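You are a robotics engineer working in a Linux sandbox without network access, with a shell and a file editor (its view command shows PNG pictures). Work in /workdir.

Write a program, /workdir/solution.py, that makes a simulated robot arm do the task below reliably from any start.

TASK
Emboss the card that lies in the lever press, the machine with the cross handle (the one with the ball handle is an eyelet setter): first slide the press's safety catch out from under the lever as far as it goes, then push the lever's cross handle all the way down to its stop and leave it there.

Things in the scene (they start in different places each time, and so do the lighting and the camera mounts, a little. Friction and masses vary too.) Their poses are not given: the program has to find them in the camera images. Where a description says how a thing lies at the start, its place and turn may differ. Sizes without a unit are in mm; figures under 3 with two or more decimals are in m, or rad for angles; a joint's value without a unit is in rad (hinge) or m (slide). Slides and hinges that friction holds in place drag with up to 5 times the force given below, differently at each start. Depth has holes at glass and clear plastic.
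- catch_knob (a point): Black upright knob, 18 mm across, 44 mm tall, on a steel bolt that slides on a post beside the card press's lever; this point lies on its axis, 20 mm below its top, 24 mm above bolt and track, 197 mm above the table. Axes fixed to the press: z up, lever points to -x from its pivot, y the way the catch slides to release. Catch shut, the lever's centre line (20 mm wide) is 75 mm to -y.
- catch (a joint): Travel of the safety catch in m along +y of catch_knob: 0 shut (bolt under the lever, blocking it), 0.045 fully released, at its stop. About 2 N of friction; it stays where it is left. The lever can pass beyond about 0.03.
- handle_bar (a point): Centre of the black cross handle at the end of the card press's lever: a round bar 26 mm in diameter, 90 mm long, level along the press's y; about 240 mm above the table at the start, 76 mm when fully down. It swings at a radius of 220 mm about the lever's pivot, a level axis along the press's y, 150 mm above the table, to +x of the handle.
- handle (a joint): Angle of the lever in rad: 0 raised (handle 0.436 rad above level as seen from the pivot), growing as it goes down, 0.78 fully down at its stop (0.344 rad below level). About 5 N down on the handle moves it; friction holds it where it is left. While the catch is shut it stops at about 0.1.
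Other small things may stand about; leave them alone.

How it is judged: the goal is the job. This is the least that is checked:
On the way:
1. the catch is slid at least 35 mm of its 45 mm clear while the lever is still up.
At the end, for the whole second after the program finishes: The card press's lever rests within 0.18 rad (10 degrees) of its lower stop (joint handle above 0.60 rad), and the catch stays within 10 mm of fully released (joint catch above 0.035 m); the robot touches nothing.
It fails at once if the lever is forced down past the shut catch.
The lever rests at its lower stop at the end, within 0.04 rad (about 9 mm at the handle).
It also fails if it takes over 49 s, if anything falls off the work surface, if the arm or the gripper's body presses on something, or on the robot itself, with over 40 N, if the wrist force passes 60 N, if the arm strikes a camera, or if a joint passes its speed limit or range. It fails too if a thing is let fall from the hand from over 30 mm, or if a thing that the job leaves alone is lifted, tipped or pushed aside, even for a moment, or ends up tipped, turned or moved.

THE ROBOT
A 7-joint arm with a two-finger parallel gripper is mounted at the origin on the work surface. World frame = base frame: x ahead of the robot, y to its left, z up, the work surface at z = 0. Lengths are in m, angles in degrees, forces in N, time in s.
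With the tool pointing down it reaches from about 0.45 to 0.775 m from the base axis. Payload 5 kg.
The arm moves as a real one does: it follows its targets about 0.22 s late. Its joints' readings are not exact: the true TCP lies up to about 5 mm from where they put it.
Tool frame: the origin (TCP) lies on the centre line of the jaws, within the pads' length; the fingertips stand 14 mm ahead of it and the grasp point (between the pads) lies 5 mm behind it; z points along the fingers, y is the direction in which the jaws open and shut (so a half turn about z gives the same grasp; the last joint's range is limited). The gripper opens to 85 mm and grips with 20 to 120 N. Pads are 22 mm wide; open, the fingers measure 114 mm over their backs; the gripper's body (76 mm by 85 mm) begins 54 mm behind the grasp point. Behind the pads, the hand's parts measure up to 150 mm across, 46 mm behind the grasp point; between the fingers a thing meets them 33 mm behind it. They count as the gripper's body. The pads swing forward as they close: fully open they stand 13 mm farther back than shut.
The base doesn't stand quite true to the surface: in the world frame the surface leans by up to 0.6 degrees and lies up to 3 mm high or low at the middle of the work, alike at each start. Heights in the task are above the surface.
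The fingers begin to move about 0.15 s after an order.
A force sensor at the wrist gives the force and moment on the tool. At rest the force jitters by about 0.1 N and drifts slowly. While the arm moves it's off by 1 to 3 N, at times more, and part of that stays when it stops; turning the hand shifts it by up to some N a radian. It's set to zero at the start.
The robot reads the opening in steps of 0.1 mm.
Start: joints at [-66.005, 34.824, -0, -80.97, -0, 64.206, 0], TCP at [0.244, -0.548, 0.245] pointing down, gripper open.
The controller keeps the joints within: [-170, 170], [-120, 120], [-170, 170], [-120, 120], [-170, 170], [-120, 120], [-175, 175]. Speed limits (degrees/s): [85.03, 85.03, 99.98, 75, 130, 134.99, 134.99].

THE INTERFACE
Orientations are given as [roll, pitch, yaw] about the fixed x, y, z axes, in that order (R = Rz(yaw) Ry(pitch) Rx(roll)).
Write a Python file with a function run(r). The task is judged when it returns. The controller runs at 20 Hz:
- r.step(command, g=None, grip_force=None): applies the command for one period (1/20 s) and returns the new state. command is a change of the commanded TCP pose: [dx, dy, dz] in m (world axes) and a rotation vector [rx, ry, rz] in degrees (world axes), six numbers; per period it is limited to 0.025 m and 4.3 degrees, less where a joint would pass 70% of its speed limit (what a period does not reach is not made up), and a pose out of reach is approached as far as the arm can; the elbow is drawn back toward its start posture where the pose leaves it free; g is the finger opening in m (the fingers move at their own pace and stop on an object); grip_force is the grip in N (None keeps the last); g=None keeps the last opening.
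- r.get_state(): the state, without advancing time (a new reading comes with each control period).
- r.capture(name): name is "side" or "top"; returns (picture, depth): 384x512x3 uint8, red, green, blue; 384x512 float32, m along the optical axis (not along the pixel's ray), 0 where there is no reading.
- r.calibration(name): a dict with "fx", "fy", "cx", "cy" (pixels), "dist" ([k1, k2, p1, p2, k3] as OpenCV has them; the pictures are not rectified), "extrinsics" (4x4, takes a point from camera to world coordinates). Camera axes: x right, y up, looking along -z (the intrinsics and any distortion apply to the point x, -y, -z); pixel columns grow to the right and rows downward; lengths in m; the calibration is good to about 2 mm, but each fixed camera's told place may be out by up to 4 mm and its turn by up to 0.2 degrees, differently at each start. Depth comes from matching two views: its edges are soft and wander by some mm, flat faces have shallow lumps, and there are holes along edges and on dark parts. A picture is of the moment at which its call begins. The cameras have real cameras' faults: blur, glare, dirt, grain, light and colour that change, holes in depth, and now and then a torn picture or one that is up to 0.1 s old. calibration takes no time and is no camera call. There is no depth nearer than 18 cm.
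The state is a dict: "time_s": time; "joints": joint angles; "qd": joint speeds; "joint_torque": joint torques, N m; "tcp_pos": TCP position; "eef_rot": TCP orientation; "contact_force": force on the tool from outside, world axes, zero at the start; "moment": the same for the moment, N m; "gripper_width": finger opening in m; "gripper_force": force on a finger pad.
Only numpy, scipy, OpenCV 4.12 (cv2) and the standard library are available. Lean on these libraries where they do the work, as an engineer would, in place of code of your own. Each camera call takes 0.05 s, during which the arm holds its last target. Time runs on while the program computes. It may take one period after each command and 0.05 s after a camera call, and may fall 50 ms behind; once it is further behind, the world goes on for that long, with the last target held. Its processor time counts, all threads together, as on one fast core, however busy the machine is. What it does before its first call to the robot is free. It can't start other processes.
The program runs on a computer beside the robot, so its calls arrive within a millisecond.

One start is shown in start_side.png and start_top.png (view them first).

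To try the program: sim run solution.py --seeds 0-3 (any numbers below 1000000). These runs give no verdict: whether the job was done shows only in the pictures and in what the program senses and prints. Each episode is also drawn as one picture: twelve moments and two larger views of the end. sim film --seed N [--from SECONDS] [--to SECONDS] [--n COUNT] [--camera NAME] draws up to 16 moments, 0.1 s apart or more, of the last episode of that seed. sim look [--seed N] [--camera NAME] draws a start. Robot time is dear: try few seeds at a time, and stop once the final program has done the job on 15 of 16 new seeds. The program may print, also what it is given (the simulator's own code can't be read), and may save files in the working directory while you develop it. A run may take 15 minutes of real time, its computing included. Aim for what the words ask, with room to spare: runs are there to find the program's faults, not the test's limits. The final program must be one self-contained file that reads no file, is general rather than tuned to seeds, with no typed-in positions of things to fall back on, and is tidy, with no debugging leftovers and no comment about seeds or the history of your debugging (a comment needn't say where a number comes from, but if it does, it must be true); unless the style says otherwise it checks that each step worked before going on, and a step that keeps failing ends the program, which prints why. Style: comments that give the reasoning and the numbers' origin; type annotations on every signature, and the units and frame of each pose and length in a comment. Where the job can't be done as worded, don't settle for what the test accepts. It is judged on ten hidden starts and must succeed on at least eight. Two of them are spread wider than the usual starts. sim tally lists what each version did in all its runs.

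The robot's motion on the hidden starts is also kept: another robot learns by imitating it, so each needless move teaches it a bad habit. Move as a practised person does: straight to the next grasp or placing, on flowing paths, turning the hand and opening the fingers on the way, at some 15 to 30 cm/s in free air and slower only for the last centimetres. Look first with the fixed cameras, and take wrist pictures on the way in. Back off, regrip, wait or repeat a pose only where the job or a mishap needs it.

View /workdir/start_side.png

View /workdir/start_top.png

```bash
cd /workdir; ls -la; sim --help; which python python3; python3 -c "import cv2, scipy; print(cv2.__version__, scipy.__version__)"; nproc
```

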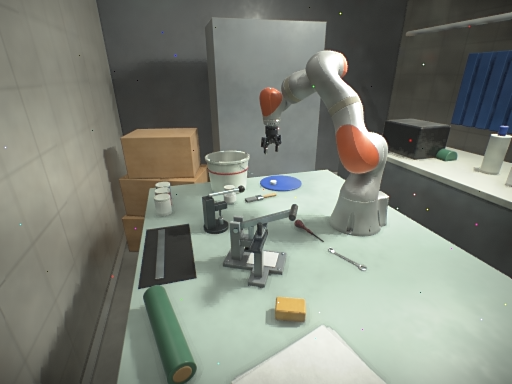

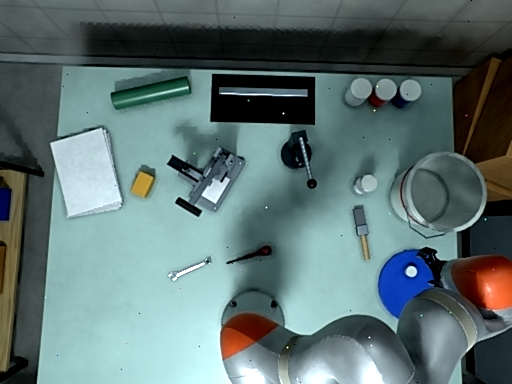

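```text
total 468
drwxr-xr-x  3 agent agent   4096 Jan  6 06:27 .
drwxr-xr-x 23 root  root    4096 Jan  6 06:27 ..
drwxr-xr-x  2 agent agent   4096 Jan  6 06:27 pics
-rw-r--r--  1 agent agent 206203 Jan  1  1970 start_side.png
-rw-r--r--  1 agent agent 257551 Jan  1  1970 start_top.png
usage: sim [-h] {run,look,film,tally} ...

positional arguments:
  {run,look,film,tally}

options:
  -h, --help            show this help message and exit
/bin/python
/bin/python3
4.12.0 1.16.1
4
```

```bash
cd /workdir; sim run --help; sim look --help; sim film --help; mkdir -p data; cat > grab.py <<'E'
import numpy as np, pickle, os, time
def run(r):
    d={'state':r.get_state()}
    for n in ('top','side'):
        d[n+'_cal']=r.calibration(n)
        d[n]=[r.capture(n) for _ in range(3)]
    k=len(os.listdir('/workdir/data'))
    pickle.dump(d,open('/workdir/data/g_%d.pkl'%time.time_ns(),'wb'))
    print(d['state'],d['top_cal'],d['side_cal'])
E
sim run grab.py --seeds 0-1; ls data pics
```

```text
usage: sim run [-h] [--seeds SEEDS] [--film] program

positional arguments:
  program

options:
  -h, --help     show this help message and exit
  --seeds SEEDS
  --film
usage: sim look [-h] [--seed SEED] [--camera CAMERA]

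options:
  -h, --help       show this help message and exit
  --seed SEED
  --camera CAMERA
usage: sim film [-h] [--seed SEED] [--from START] [--to STOP] [--n N]
                [--camera CAMERA]

options:
  -h, --help       show this help message and exit
  --seed SEED
  --from START
  --to STOP
  --n N
  --camera CAMERA
seed 0: ran (1.6 s)
  peaks (forces smoothed over 0.04 s; joint_speed as a share of its limit): {'wrist_N': 0.03, 'joint_speed': 0.0}
  printed:
    {'time_s': 0.0, 'joints': array([-6.60048299e+01,  3.48243338e+01,  1.87064467e-04, -8.09703410e+01,
            1.26618455e-06,  6.42054601e+01,  1.83215914e-04]), 'qd': array([-0.08802443, -0.02512855, -0.0713474 ,  0.00177222,  0.04474474,
            0.13378916,  0.011906  ]), 'joint_torque': array([ 2.45972949e-01, -5.83030705e+01, -4.07080471e-01,  2.37961117e+01,
           -6.31478890e-01,  2.65528318e-02,  1.31900060e-02]), 'tcp_pos': array([ 0.24399304, -0.5481372 ,  0.24532187]), 'eef_rot': array([-1.79999892e+02,  1.34880427e-04, -6.60048601e+01]), 'contact_force': array([0., 0., 0.]), 'moment': array([-0.00142449, -0.00092141, -0.00214265]), 'gripper_force': 0.0, 'gripper_width': 0.085426} {'fx': 350.6773333333333, 'fy': 350.6773333333333, 'cx': 255.5, 'cy': 191.5, 'dist': array([-0.05,  0.06,  0.  ,  0.  ,  0.  ]), 'extrinsics': array([[ 0.01246656,  0.9927851 , -0.1192574 ,  0.35666938],
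           [-0.99990914,  0.0129891 ,  0.00360534,  0.01315053],
           [ 0.00512838,  0.11920162,  0.99285682,  1.38006783],
           [ 0.        ,  0.        ,  0.        ,  1.        ]])} {'fx': 279.3706666666667, 'fy': 279.3706666666667, 'cx': 253.79866666666663, 'cy': 196.04399999999998, 'dist': array([0., 0., 0., 0., 0.]), 'extrinsics': array([[-0.96477315, -0.10454176,  0.24142035,  0.77825796],
           [ 0.26304368, -0.36741235,  0.8920853 ,  1.0354709 ],
           [-0.00455936,  0.92416405,  0.38196862,  0.67405336],
           [ 0.        ,  0.        ,  0.        ,  1.        ]])}
seed 1: ran (1.6 s)
  peaks (forces smoothed over 0.04 s; joint_speed as a share of its limit): {'wrist_N': 0.03, 'joint_speed': 0.0}
  printed:
    {'time_s': 0.0, 'joints': array([-6.60047149e+01,  3.48244391e+01,  2.67031573e-05, -8.09704554e+01,
            3.37489476e-05,  6.42057643e+01, -4.40667291e-05]), 'qd': array([-0.0754956 ,  0.0066902 ,  0.09211553,  0.07589217,  0.05549957,
            0.06875475,  0.03645226]), 'joint_torque': array([ 2.47886763e-01, -5.82888299e+01, -4.00234497e-01,  2.38130636e+01,
           -6.18793546e-01,  3.20222192e-02,  1.29670365e-02]), 'tcp_pos': array([ 0.24399177, -0.54813487,  0.24532004]), 'eef_rot': array([-1.79999954e+02,  6.58869869e-04, -6.60046636e+01]), 'contact_force': array([0., 0., 0.]), 'moment': array([ 0.00211439, -0.00483763,  0.00143126]), 'gripper_force': 0.0, 'gripper_width': 0.085426} {'fx': 350.6773333333333, 'fy': 350.6773333333333, 'cx': 255.5, 'cy': 191.5, 'dist': array([-0.05,  0.06,  0.  ,  0.  ,  0.  ]), 'extrinsics': array([[ 0.01423707,  0.99229235, -0.12309833,  0.35846016],
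           [-0.99937624,  0.01810043,  0.03032319,  0.03298583],
           [ 0.0323176 ,  0.12258983,  0.9919311 ,  1.36343614],
           [ 0.        ,  0.        ,  0.        ,  1.        ]])} {'fx': 279.3706666666667, 'fy': 279.3706666666667, 'cx': 253.79866666666663, 'cy': 196.04399999999998, 'dist': array([0., 0., 0., 0., 0.]), 'extrinsics': array([[-0.95597001, -0.11036319,  0.27192153,  0.79466903],
           [ 0.29345449, -0.35188809,  0.88885276,  1.03309071],
           [-0.00241068,  0.92951317,  0.36878103,  0.66960585],
           [ 0.        ,  0.        ,  0.        ,  1.        ]])}
2 run
data:
g_1799216874561732138.pkl
g_1799216874610203480.pkl

pics:
```

```bash
cd /workdir; rm data/*; sed -i '/print(d/d' grab.py; sim run grab.py --seeds 0-15 | grep -c ran; i=0; for f in $(ls data/g_*|sort); do mv $f data/s$i.pkl; i=$((i+1)); done; ls data
cat > v.py <<'E'
import pickle,cv2,numpy as np
for cam in ('top','side'):
    ims=[]
    for i in range(16):
        d=pickle.load(open(f'data/s{i}.pkl','rb'))
        im=d[cam][0][0][...,::-1]
        im=im[80:300,110:400] if cam=='top' else im[150:330,140:380]
        im=cv2.resize(im,(480,364),interpolation=cv2.INTER_CUBIC)
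        cv2.putText(im,str(i),(5,20),0,.7,(0,0,255),2)
        ims.append(im)
    cv2.imwrite(f'pics/all_{cam}.png',np.vstack([np.hstack(ims[i:i+4]) for i in range(0,16,4)]))
E
python v.py
```

View /workdir/pics/all_top.png

View /workdir/pics/all_side.png

```text
16
s0.pkl
s1.pkl
s10.pkl
s11.pkl
s12.pkl
s13.pkl
s14.pkl
s15.pkl
s2.pkl
s3.pkl
s4.pkl
s5.pkl
s6.pkl
s7.pkl
s8.pkl
s9.pkl
```

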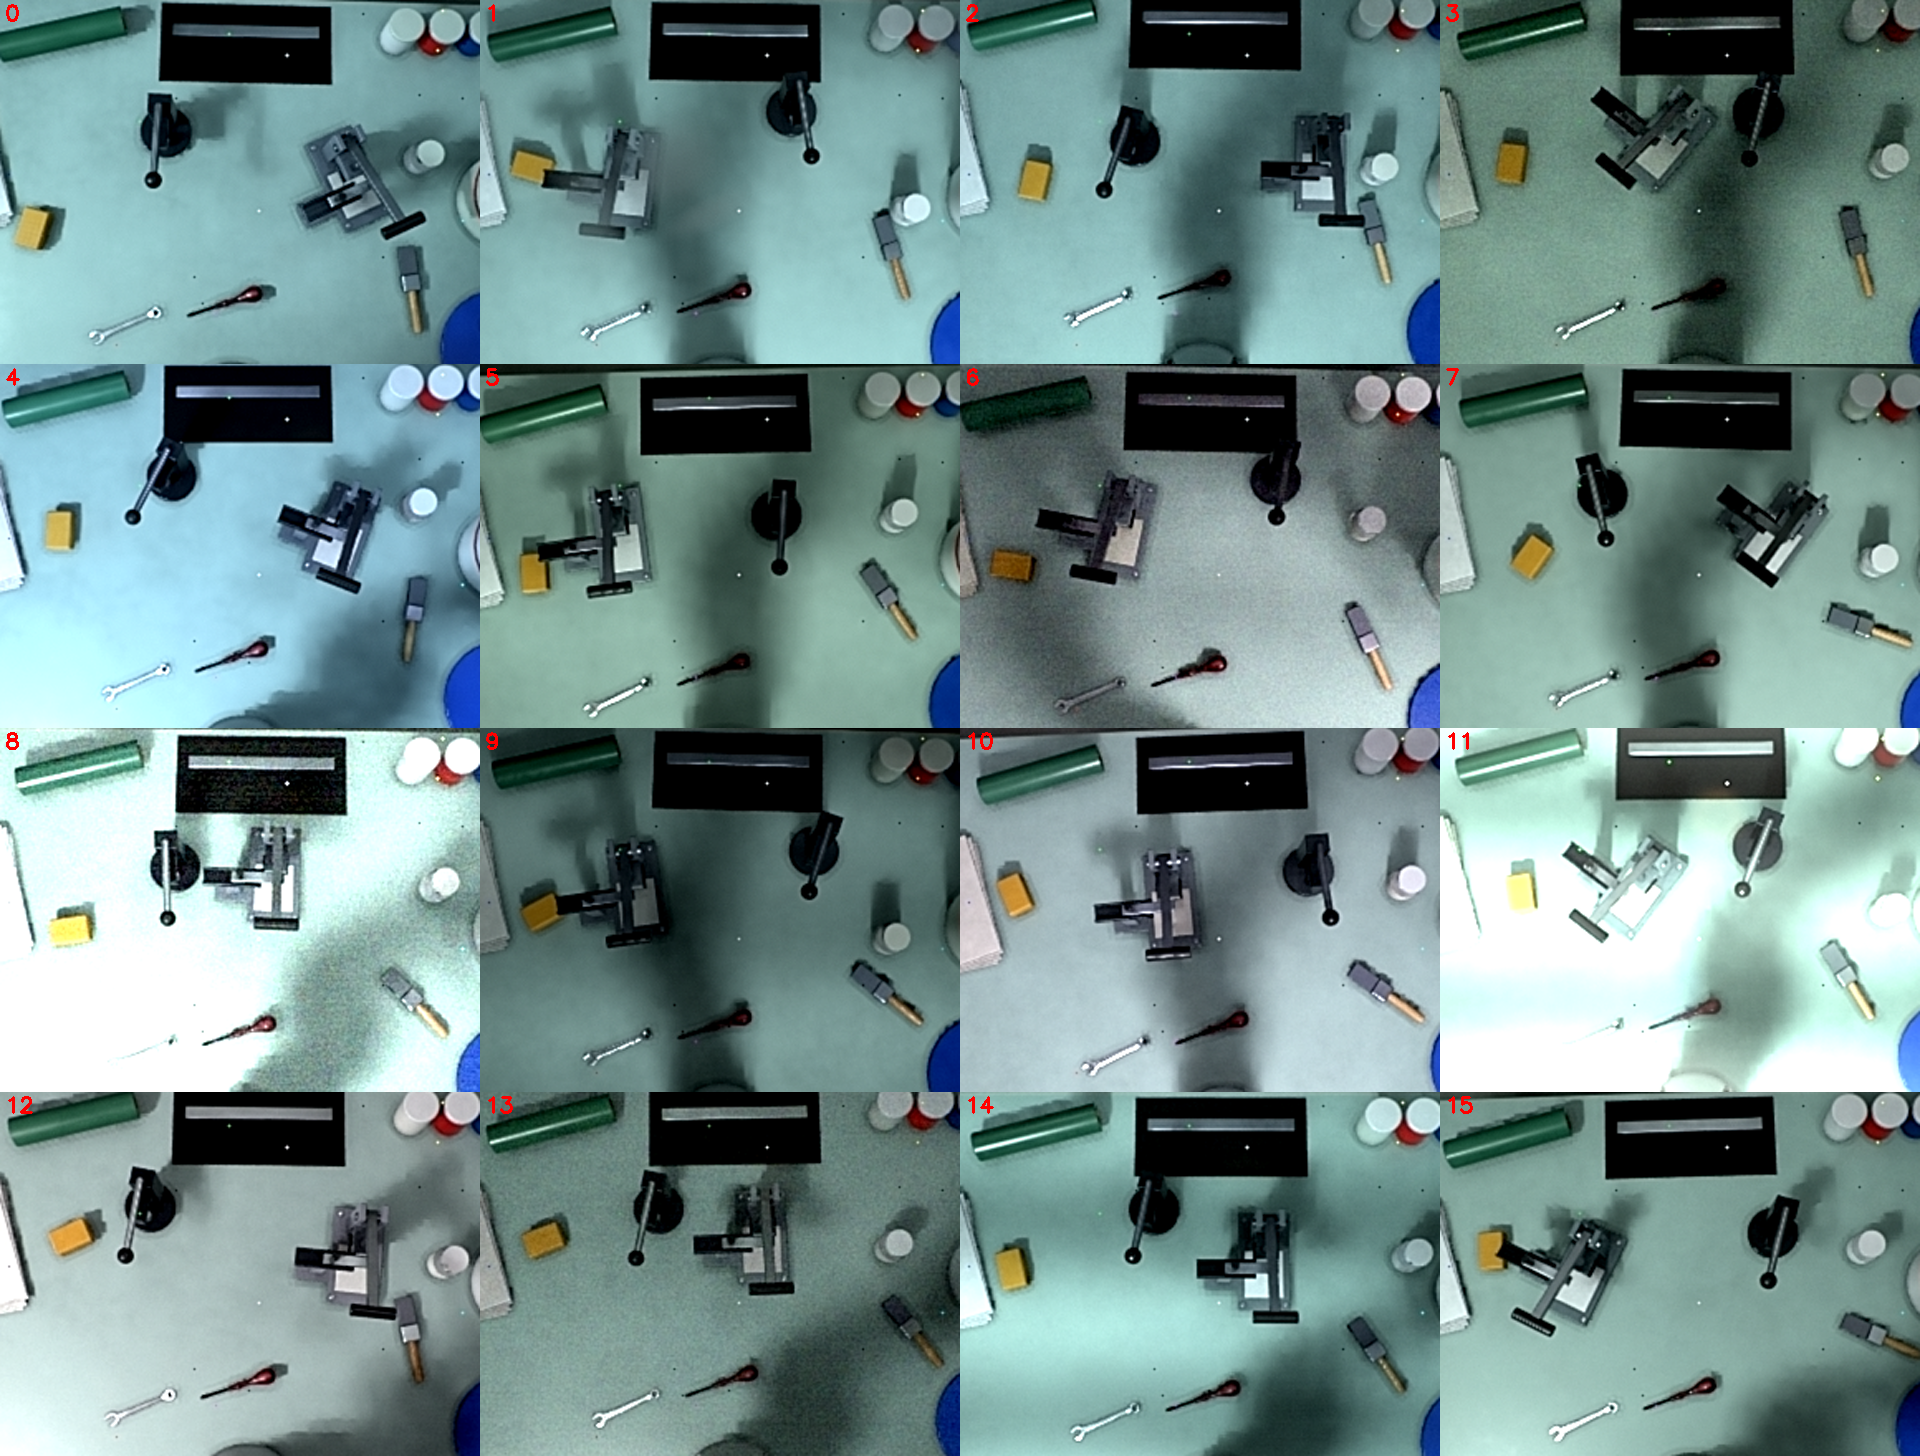

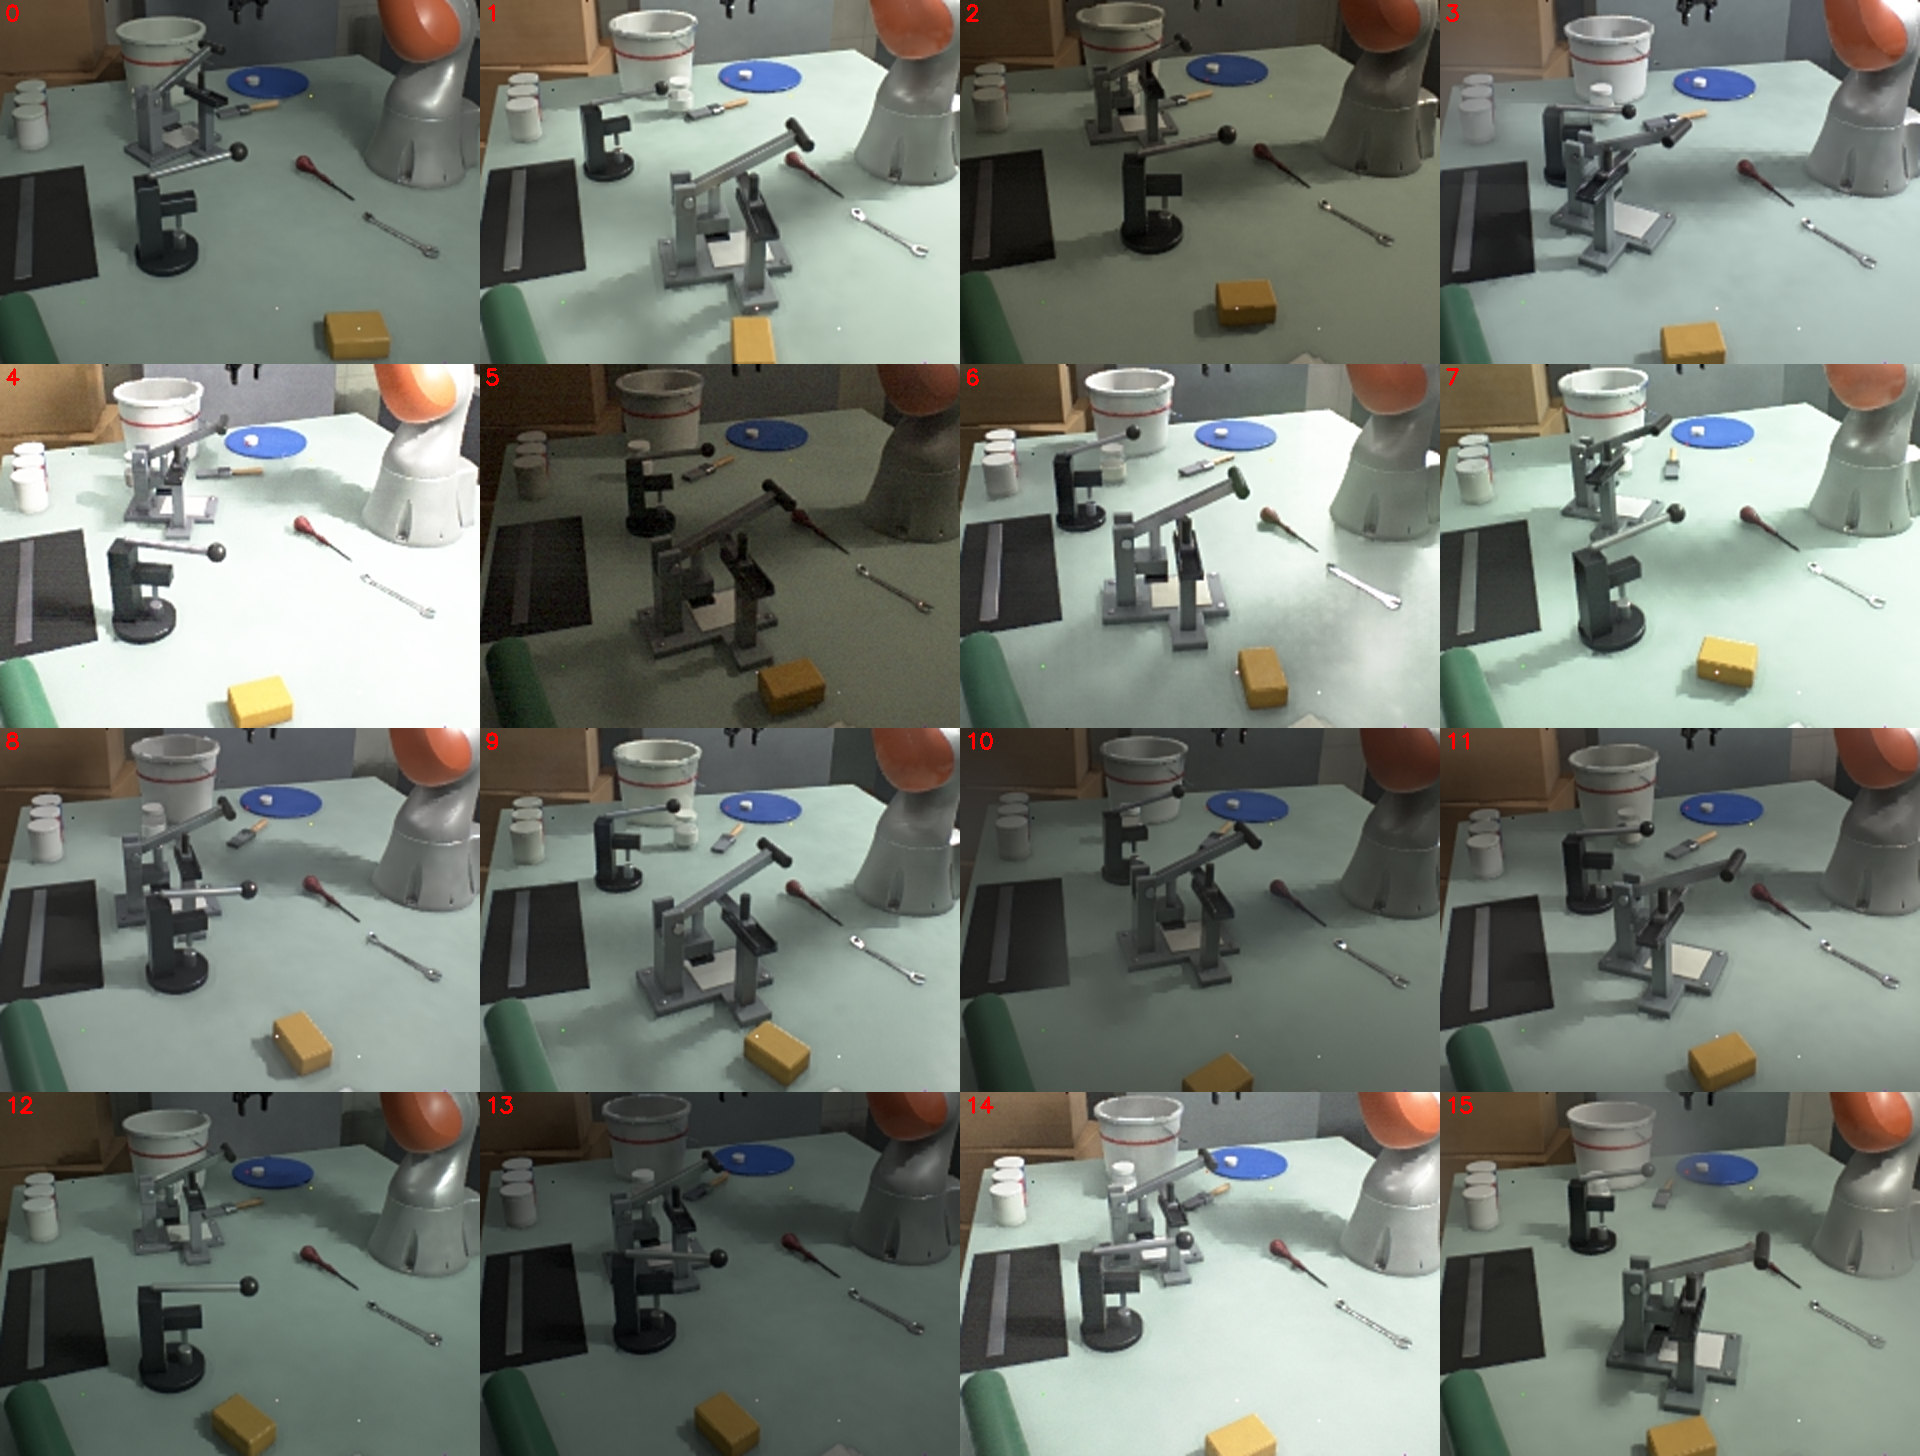

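```bash
cd /workdir; cat > common.py <<'E'
import pickle,cv2,numpy as np
def load(i): return pickle.load(open(f'/workdir/data/s{i}.pkl','rb'))
def cloud(depth,cal):
    h,w=depth.shape
    K=np.array([[cal['fx'],0,cal['cx']],[0,cal['fy'],cal['cy']],[0,0,1]])
    uv=np.stack(np.meshgrid(np.arange(w),np.arange(h)),-1).reshape(-1,1,2).astype(np.float64)
    n=cv2.undistortPoints(uv,K,np.array(cal['dist'])).reshape(h,w,2)
    p=np.dstack([n[...,0]*depth,-n[...,1]*depth,-depth])
    E=cal['extrinsics']
    P=p@E[:3,:3].T+E[:3,3]
    P[depth<=0]=np.nan
    return P
E
cat > v2.py <<'E'
from common import *
for cam in ('top','side'):
    ims=[]
    for i in range(16):
        d=load(i)
        P=cloud(d[cam][0][1],d[cam+'_cal'])
        z=P[...,2]
        im=cv2.applyColorMap(np.clip(np.nan_to_num(z+.01)/.28*255,0,255).astype(np.uint8),cv2.COLORMAP_TURBO); im[np.isnan(z)]=255
        im=im[80:300,110:400] if cam=='top' else im[150:330,140:380]
        im=cv2.resize(im,(480,364),interpolation=cv2.INTER_NEAREST)
        cv2.putText(im,str(i),(5,20),0,.7,(0,0,255),2)
        ims.append(im)
    cv2.imwrite(f'pics/d_{cam}.png',np.vstack([np.hstack(ims[i:i+4]) for i in range(0,16,4)]))
E
python v2.py; python -c "import matplotlib"; sim look --seed 1 --camera foo
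```

View /workdir/pics/d_top.png

View /workdir/pics/d_side.png

```text
Traceback (most recent call last):
  File "<string>", line 1, in <module>
    import matplotlib
ModuleNotFoundError: No module named 'matplotlib'
refused: cameras: side, top
```

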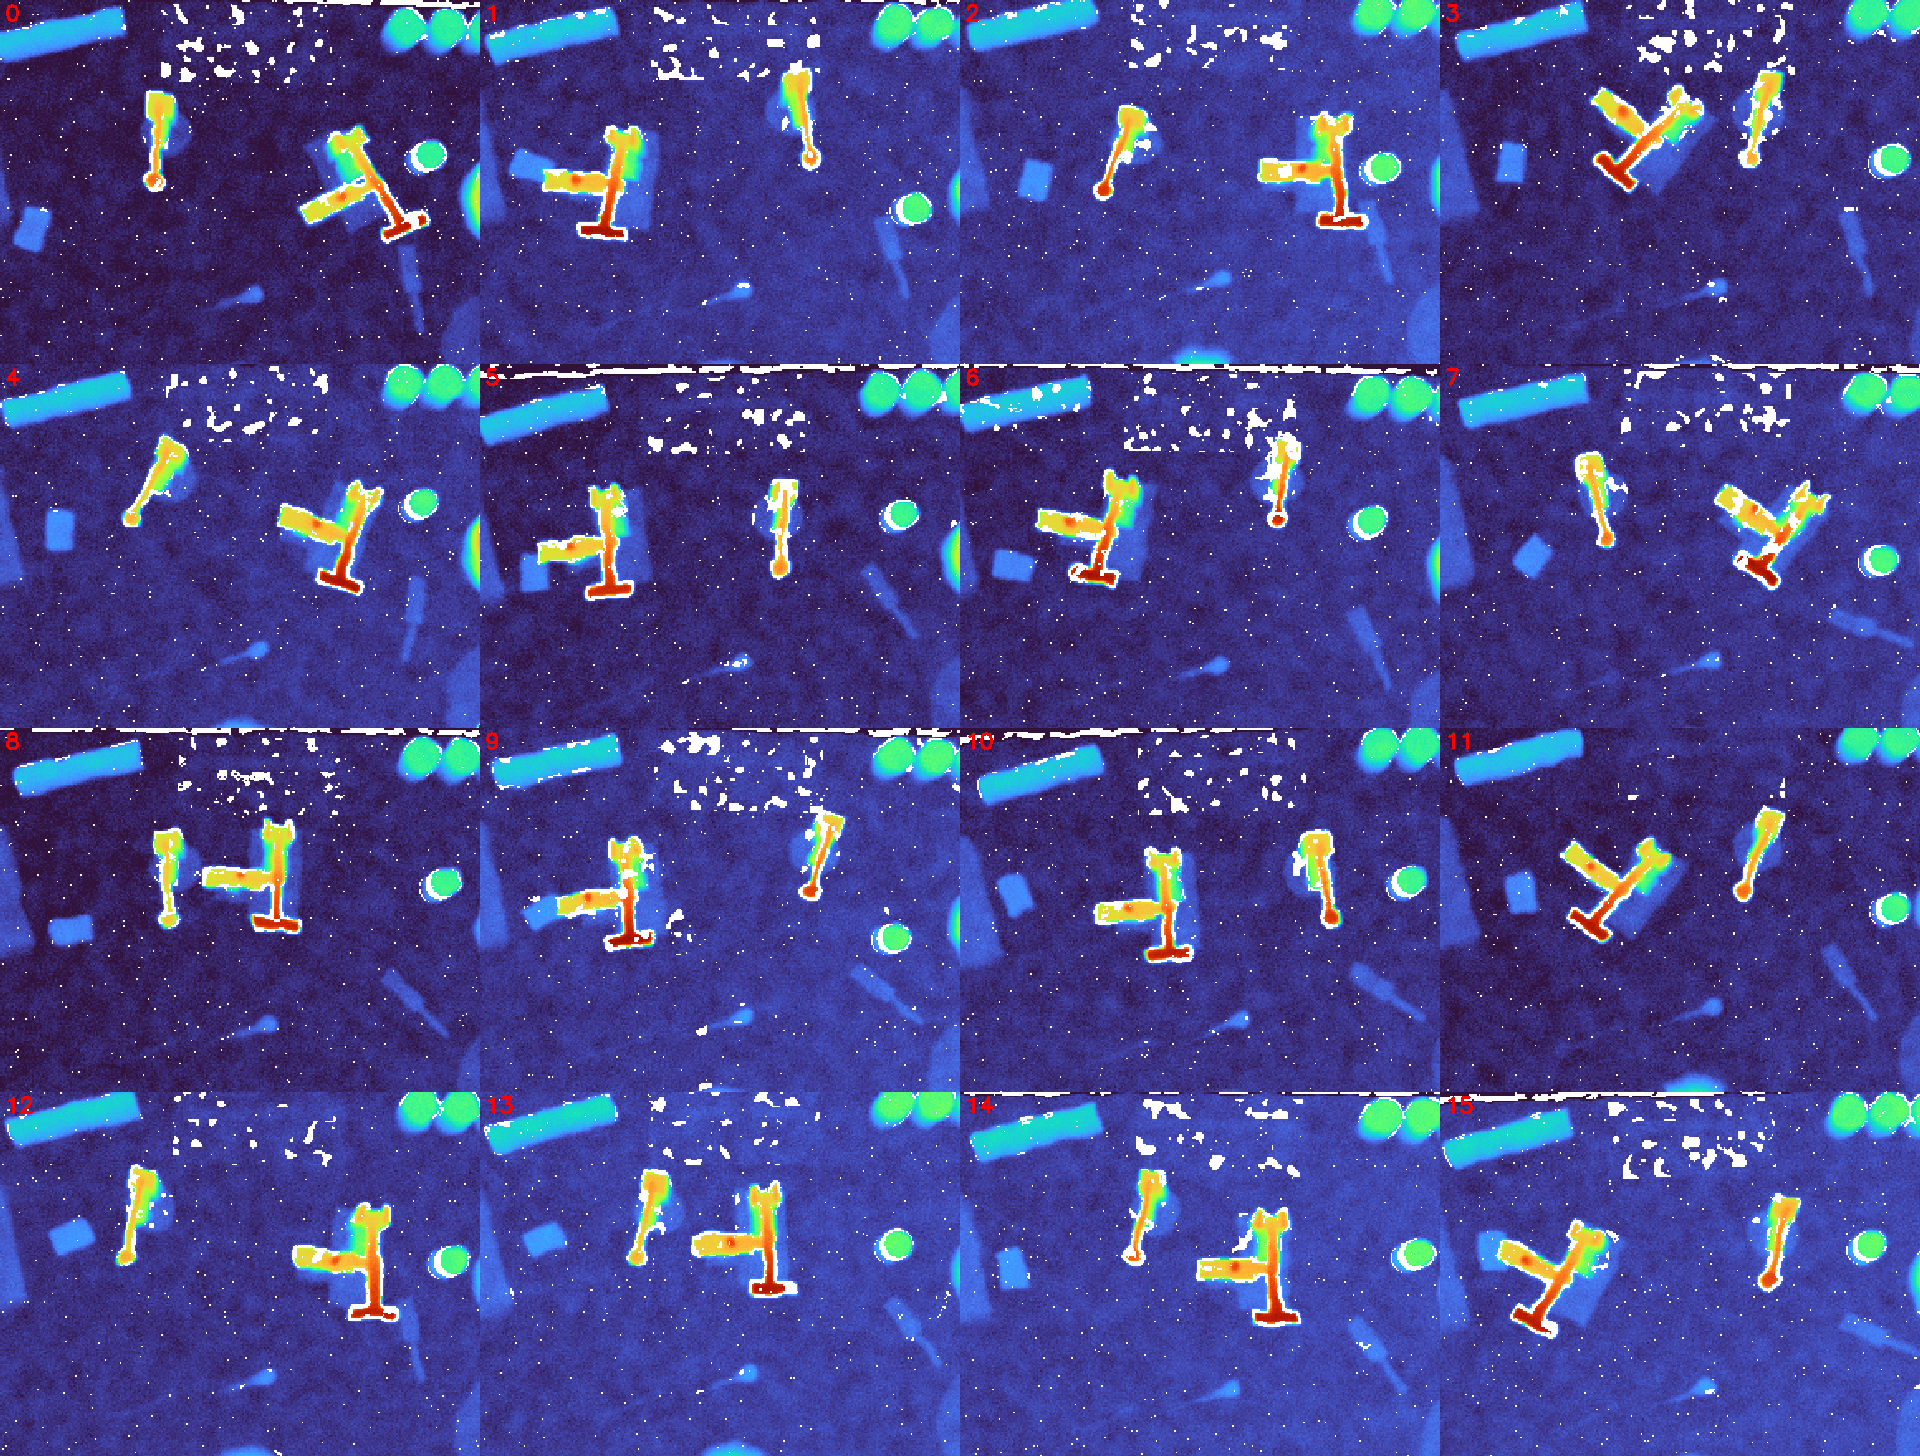

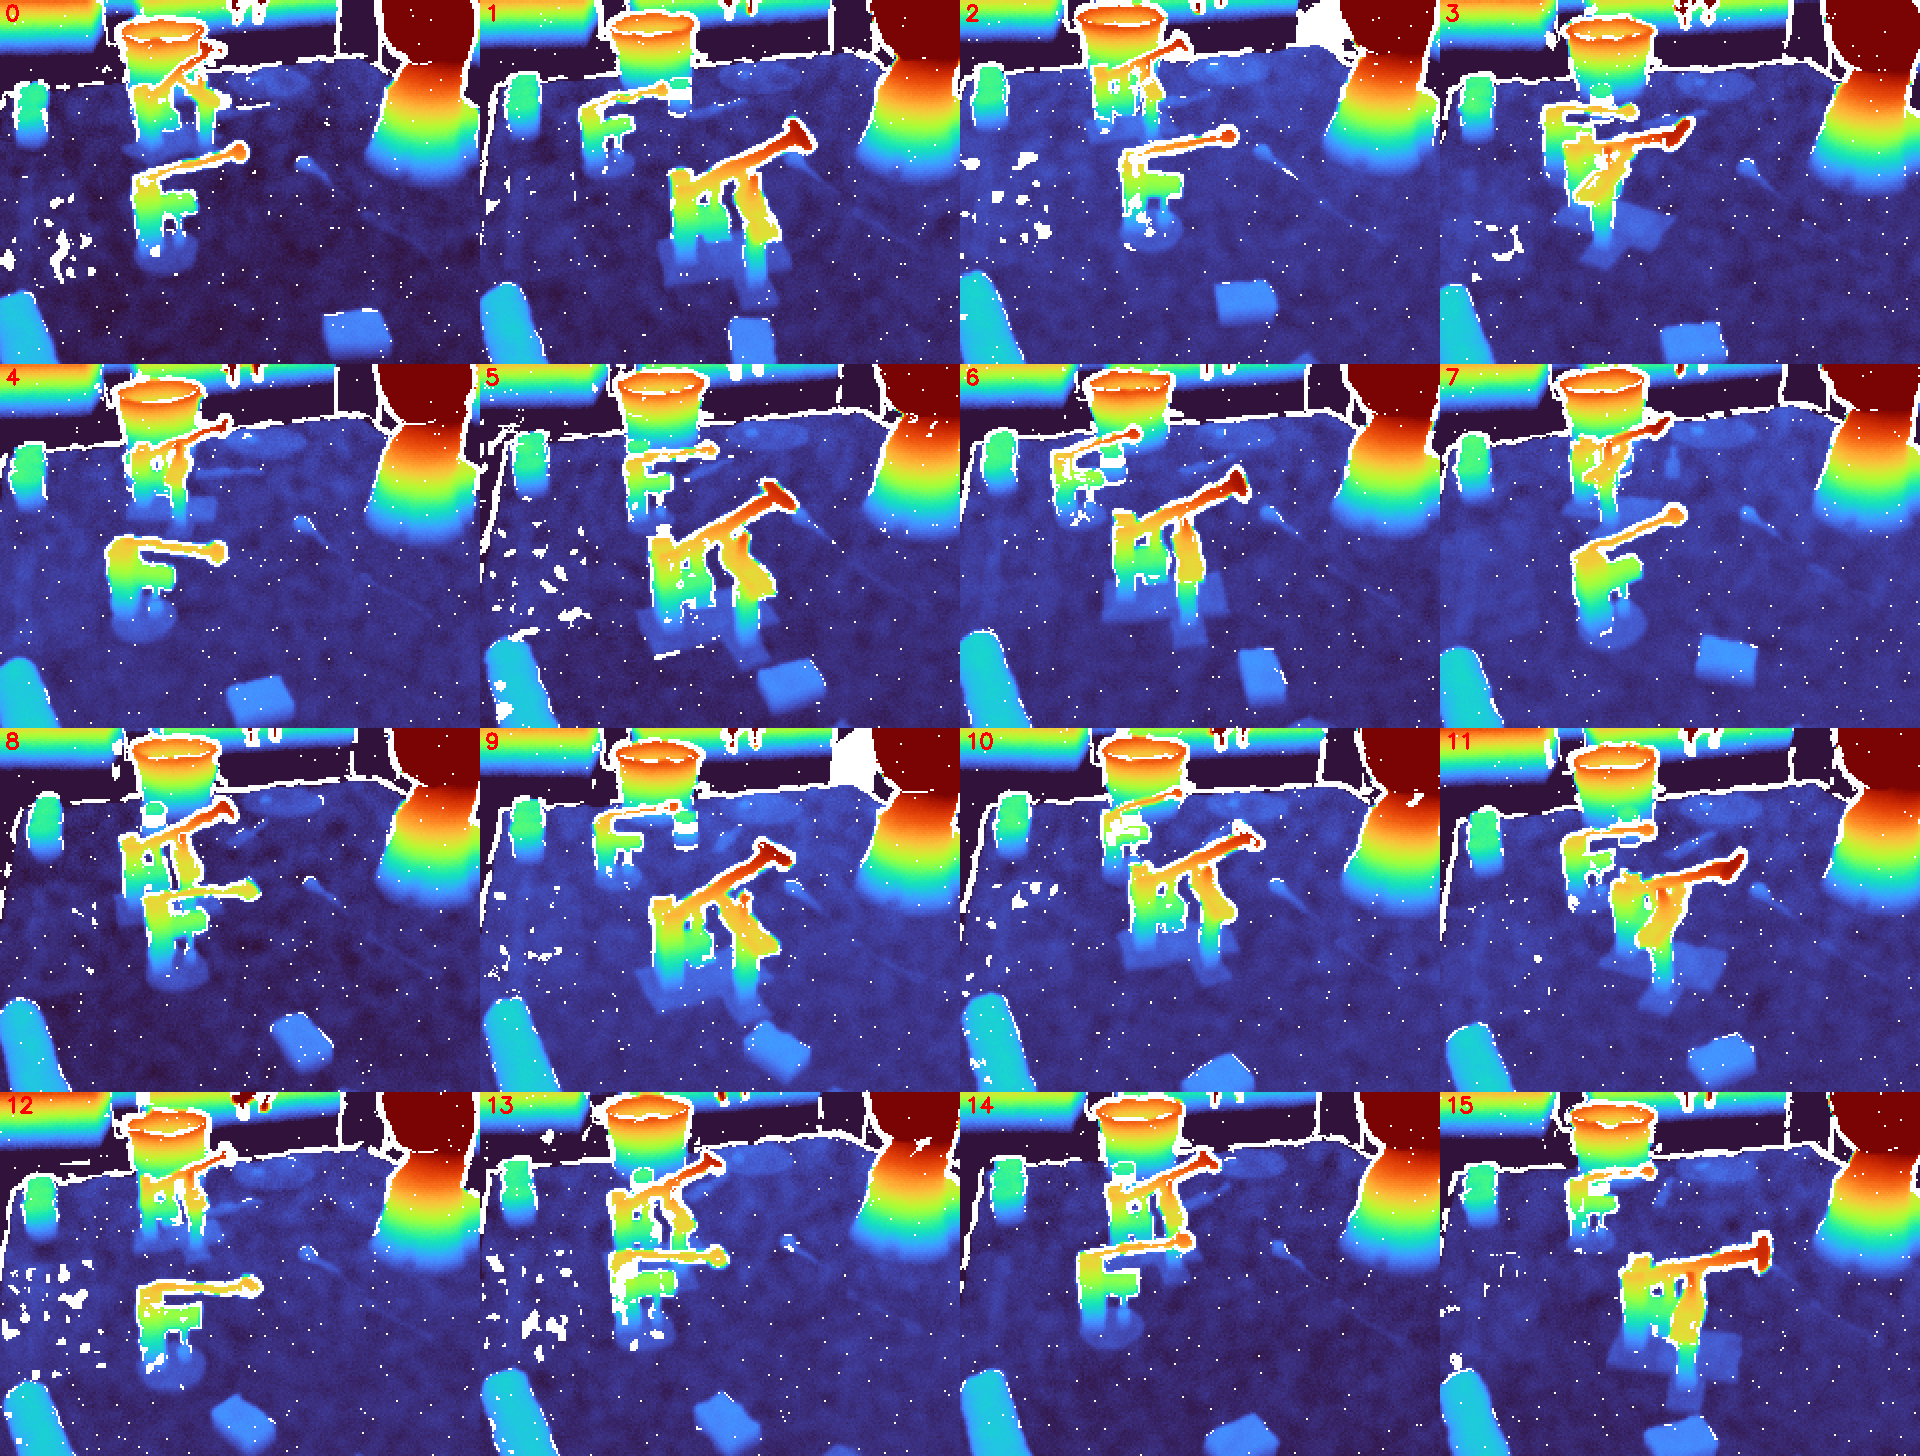

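```bash
cd /workdir; cat > m1.py <<'E'
from common import *
from scipy.optimize import least_squares
from scipy import ndimage as ni
def plane(P):
    q=P.reshape(-1,3); q=q[np.isfinite(q[:,0])]
    q=q[(q[:,0]>.25)&(q[:,0]<.8)&(abs(q[:,1])<.45)&(abs(q[:,2])<.025)]
    A=np.c_[q[:,:2],np.ones(len(q))]; k=np.ones(len(q),bool)
    for t in (.01,.006,.004,.004):
        c=np.linalg.lstsq(A[k],q[k,2],rcond=None)[0]; k=abs(A@c-q[:,2])<t
    return c
def box(p,c,h):
    q=abs(p-c)-h
    return np.linalg.norm(np.maximum(q,0),axis=1)+np.minimum(q.max(1),0)
def sdf(p):
    a=.436
    u=-p[:,0]*np.cos(a)+(p[:,2]-.15)*np.sin(a); w=p[:,0]*np.sin(a)+(p[:,2]-.15)*np.cos(a)
    l=np.c_[u,p[:,1],w]
    lever=box(l,[.105,0,0],[.115,.01,.008])
    bar=np.maximum(np.hypot(u-.22,w)-.013,abs(p[:,1])-.045)
    track=box(p,[-.11,.085,.165],[.02,.06,.008])
    return np.min([lever,bar,track],0)
def tf(q,x):
    c,s=np.cos(x[2]),np.sin(x[2]); d=q-[x[0],x[1],0]
    return np.c_[c*d[:,0]+s*d[:,1],-s*d[:,0]+c*d[:,1],d[:,2]]
if __name__=='__main__':
  out=[]
  for i in range(16):
    d=load(i)
    Ps={}
    for cam in ('top','side'):
        D=np.array([f[1] for f in d[cam]]); 
        if i==0: print(cam,'holes',[(x==0).mean() for x in D],(D==0).all(0).mean(), np.median(abs(D[0]-D[1])))
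        D[D==0]=np.nan
        import warnings; warnings.simplefilter('ignore')
        P=cloud(np.nan_to_num(np.nanmedian(D,0)),d[cam+'_cal']); c=plane(P); print(cam,np.round(c,4),round(c@[.55,0,1],4),end=' ')
        P[...,2]-=P[...,0]*c[0]+P[...,1]*c[1]+c[2]; Ps[cam]=P
    P=Ps['top']
    m=(P[...,2]>.15)&(P[...,2]<.27)&(P[...,0]>.3)&(abs(P[...,1])<.42)
    lab,n=ni.label(ni.binary_dilation(m,iterations=2)); k=np.argmax(np.bincount(lab[m]))
    q=P[m&(lab==k)]
    h=q[q[:,2]>.235].mean(0); best=None
    for yaw in np.radians(np.arange(-60,61,30)):
        s=least_squares(lambda x:sdf(tf(q,x)),[h[0]+.2*np.cos(yaw),h[1]+.2*np.sin(yaw),yaw],loss='cauchy',f_scale=.004)
        if best is None or s.cost<best.cost:best=s
    print(i,np.round(best.x[:2],3),np.degrees(best.x[2]).round(1))
    out.append((best.x,{c:tf(Ps[c].reshape(-1,3),best.x) for c in Ps},{c:d[c][0][0].reshape(-1,3) for c in Ps}))
  pickle.dump(out,open('reg.pkl','wb'))
E
python m1.py
cat > m2.py <<'E'
from common import *
out=pickle.load(open('reg.pkl','rb'))
def plot(p,a,b,val,ra,rb,vr):
    S=2200
    im=np.full((int((rb[1]-rb[0])*S),int((ra[1]-ra[0])*S),3),255,np.uint8)
    for g in np.arange(-.3,.3,.02):
        col=(150,)*3 if abs(g*10-round(g*10))<1e-6 else (225,)*3
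        cv2.line(im,(int((g-ra[0])*S),0),(int((g-ra[0])*S),2000),col); cv2.line(im,(0,int((rb[1]-g)*S)),(2000,int((rb[1]-g)*S)),col)
        cv2.putText(im,'%d'%round(g*1000),(int((g-ra[0])*S),12),0,.35,(0,0,0));cv2.putText(im,'%d'%round(g*1000),(0,int((rb[1]-g)*S)),0,.35,(0,0,0))
    o=np.argsort(p[:,val]); p=p[o]
    col=cv2.applyColorMap(np.clip((p[:,val]-vr[0])/(vr[1]-vr[0])*255,0,255).astype(np.uint8),cv2.COLORMAP_TURBO)[:,0]
    for q,c in zip(p,col): cv2.circle(im,(int((q[a]-ra[0])*S),int((rb[1]-q[b])*S)),1,c.tolist(),-1)
    return im
rows=[]
for cam in ('top','side'):
    p=np.vstack([o[1][cam] for o in out]); p=p[np.isfinite(p[:,0])]
    p=p[(p[:,0]>-.24)&(p[:,0]<.05)&(p[:,1]>-.07)&(p[:,1]<.17)&(p[:,2]>.008)&(p[:,2]<.28)]
    rows.append(np.hstack([plot(p,0,1,2,(-.24,.05),(-.1,.18),(0,.27)),plot(p,0,2,1,(-.24,.05),(0,.28),(-.07,.17)),plot(p[(p[:,0]<-.08)&(p[:,0]>-.15)],1,2,0,(-.08,.18),(0,.28),(-.15,-.08))]))
cv2.imwrite('pics/m.png',np.vstack(rows))
E
python m2.py
```

View /workdir/pics/m.png

```text
top holes [np.float64(0.07296244303385417), np.float64(0.07677714029947917), np.float64(0.07033284505208333)] 0.018839518229166668 0.0035237074
top [-0.0017 -0.0023 -0.0042] -0.0051 side holes [np.float64(0.056233723958333336), np.float64(0.049006144205729164), np.float64(0.053863525390625)] 0.022394816080729168 0.0041339397
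side [-0.0026 -0.0044 -0.0022] -0.0036 0 [ 0.609 -0.237] 25.2
top [-0.0037 -0.0062  0.005 ] 0.003 side [-0.0041 -0.0055  0.0023] 0.0 1 [0.602 0.223] -6.3
top [-0.0035 -0.0087  0.0075] 0.0056 side [-0.0009 -0.0085  0.0058] 0.0053 2 [ 0.618 -0.279] 0.3
top [-0.0023 -0.0048  0.0008] -0.0004 side [-0.0004 -0.005   0.0022] 0.002 3 [0.672 0.033] -41.3
top [-0.0019 -0.0055  0.0029] 0.0018 side [ 0.0007 -0.0044  0.0027] 0.003 4 [ 0.614 -0.272] -20.9
top [-0.0022 -0.0035 -0.0004] -0.0016 side [-0.0035 -0.0056  0.003 ] 0.001 5 [0.645 0.248] 4.2
top [-0.0006 -0.0076  0.0013] 0.001 side [ 0.0004 -0.0075  0.0034] 0.0036 6 [0.655 0.175] -8.9
top [ 0.0003 -0.0064  0.002 ] 0.0022 side [-0.0021 -0.0046  0.0059] 0.0048 7 [ 0.62  -0.243] -38.3
top [-0.0021 -0.0063 -0.0016] -0.0028 side [-0.0032 -0.0032 -0.    ] -0.0018 8 [ 0.699 -0.056] -0.3
top [-0.0031 -0.0062  0.0068] 0.0051 side [-0.0035 -0.0076  0.0079] 0.006 9 [0.636 0.227] 9.0
top [-0.0054 -0.0023  0.0038] 0.0008 side [-0.0017 -0.0045  0.0047] 0.0038 10 [0.628 0.116] 6.2
top [-0.0038 -0.0048  0.0006] -0.0014 side [ 0.0005 -0.0051  0.0035] 0.0038 11 [0.607 0.092] -38.1
top [-0.0003 -0.0042  0.0037] 0.0035 side [-0.003  -0.0063  0.004 ] 0.0023 12 [ 0.624 -0.258] -4.5
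top [ 0.0019 -0.0033  0.0075] 0.0086 side [-0.005  -0.0065  0.0056] 0.0029 13 [ 0.672 -0.078] 2.0
top [-0.001  -0.0058  0.0093] 0.0088 side [-0.0003 -0.006   0.0002] 0.0001 14 [ 0.641 -0.117] 2.3
top [-0.0042 -0.0052  0.0108] 0.0084 side [-0.0048 -0.0056  0.0036] 0.001 15 [0.61  0.214] -28.2
```

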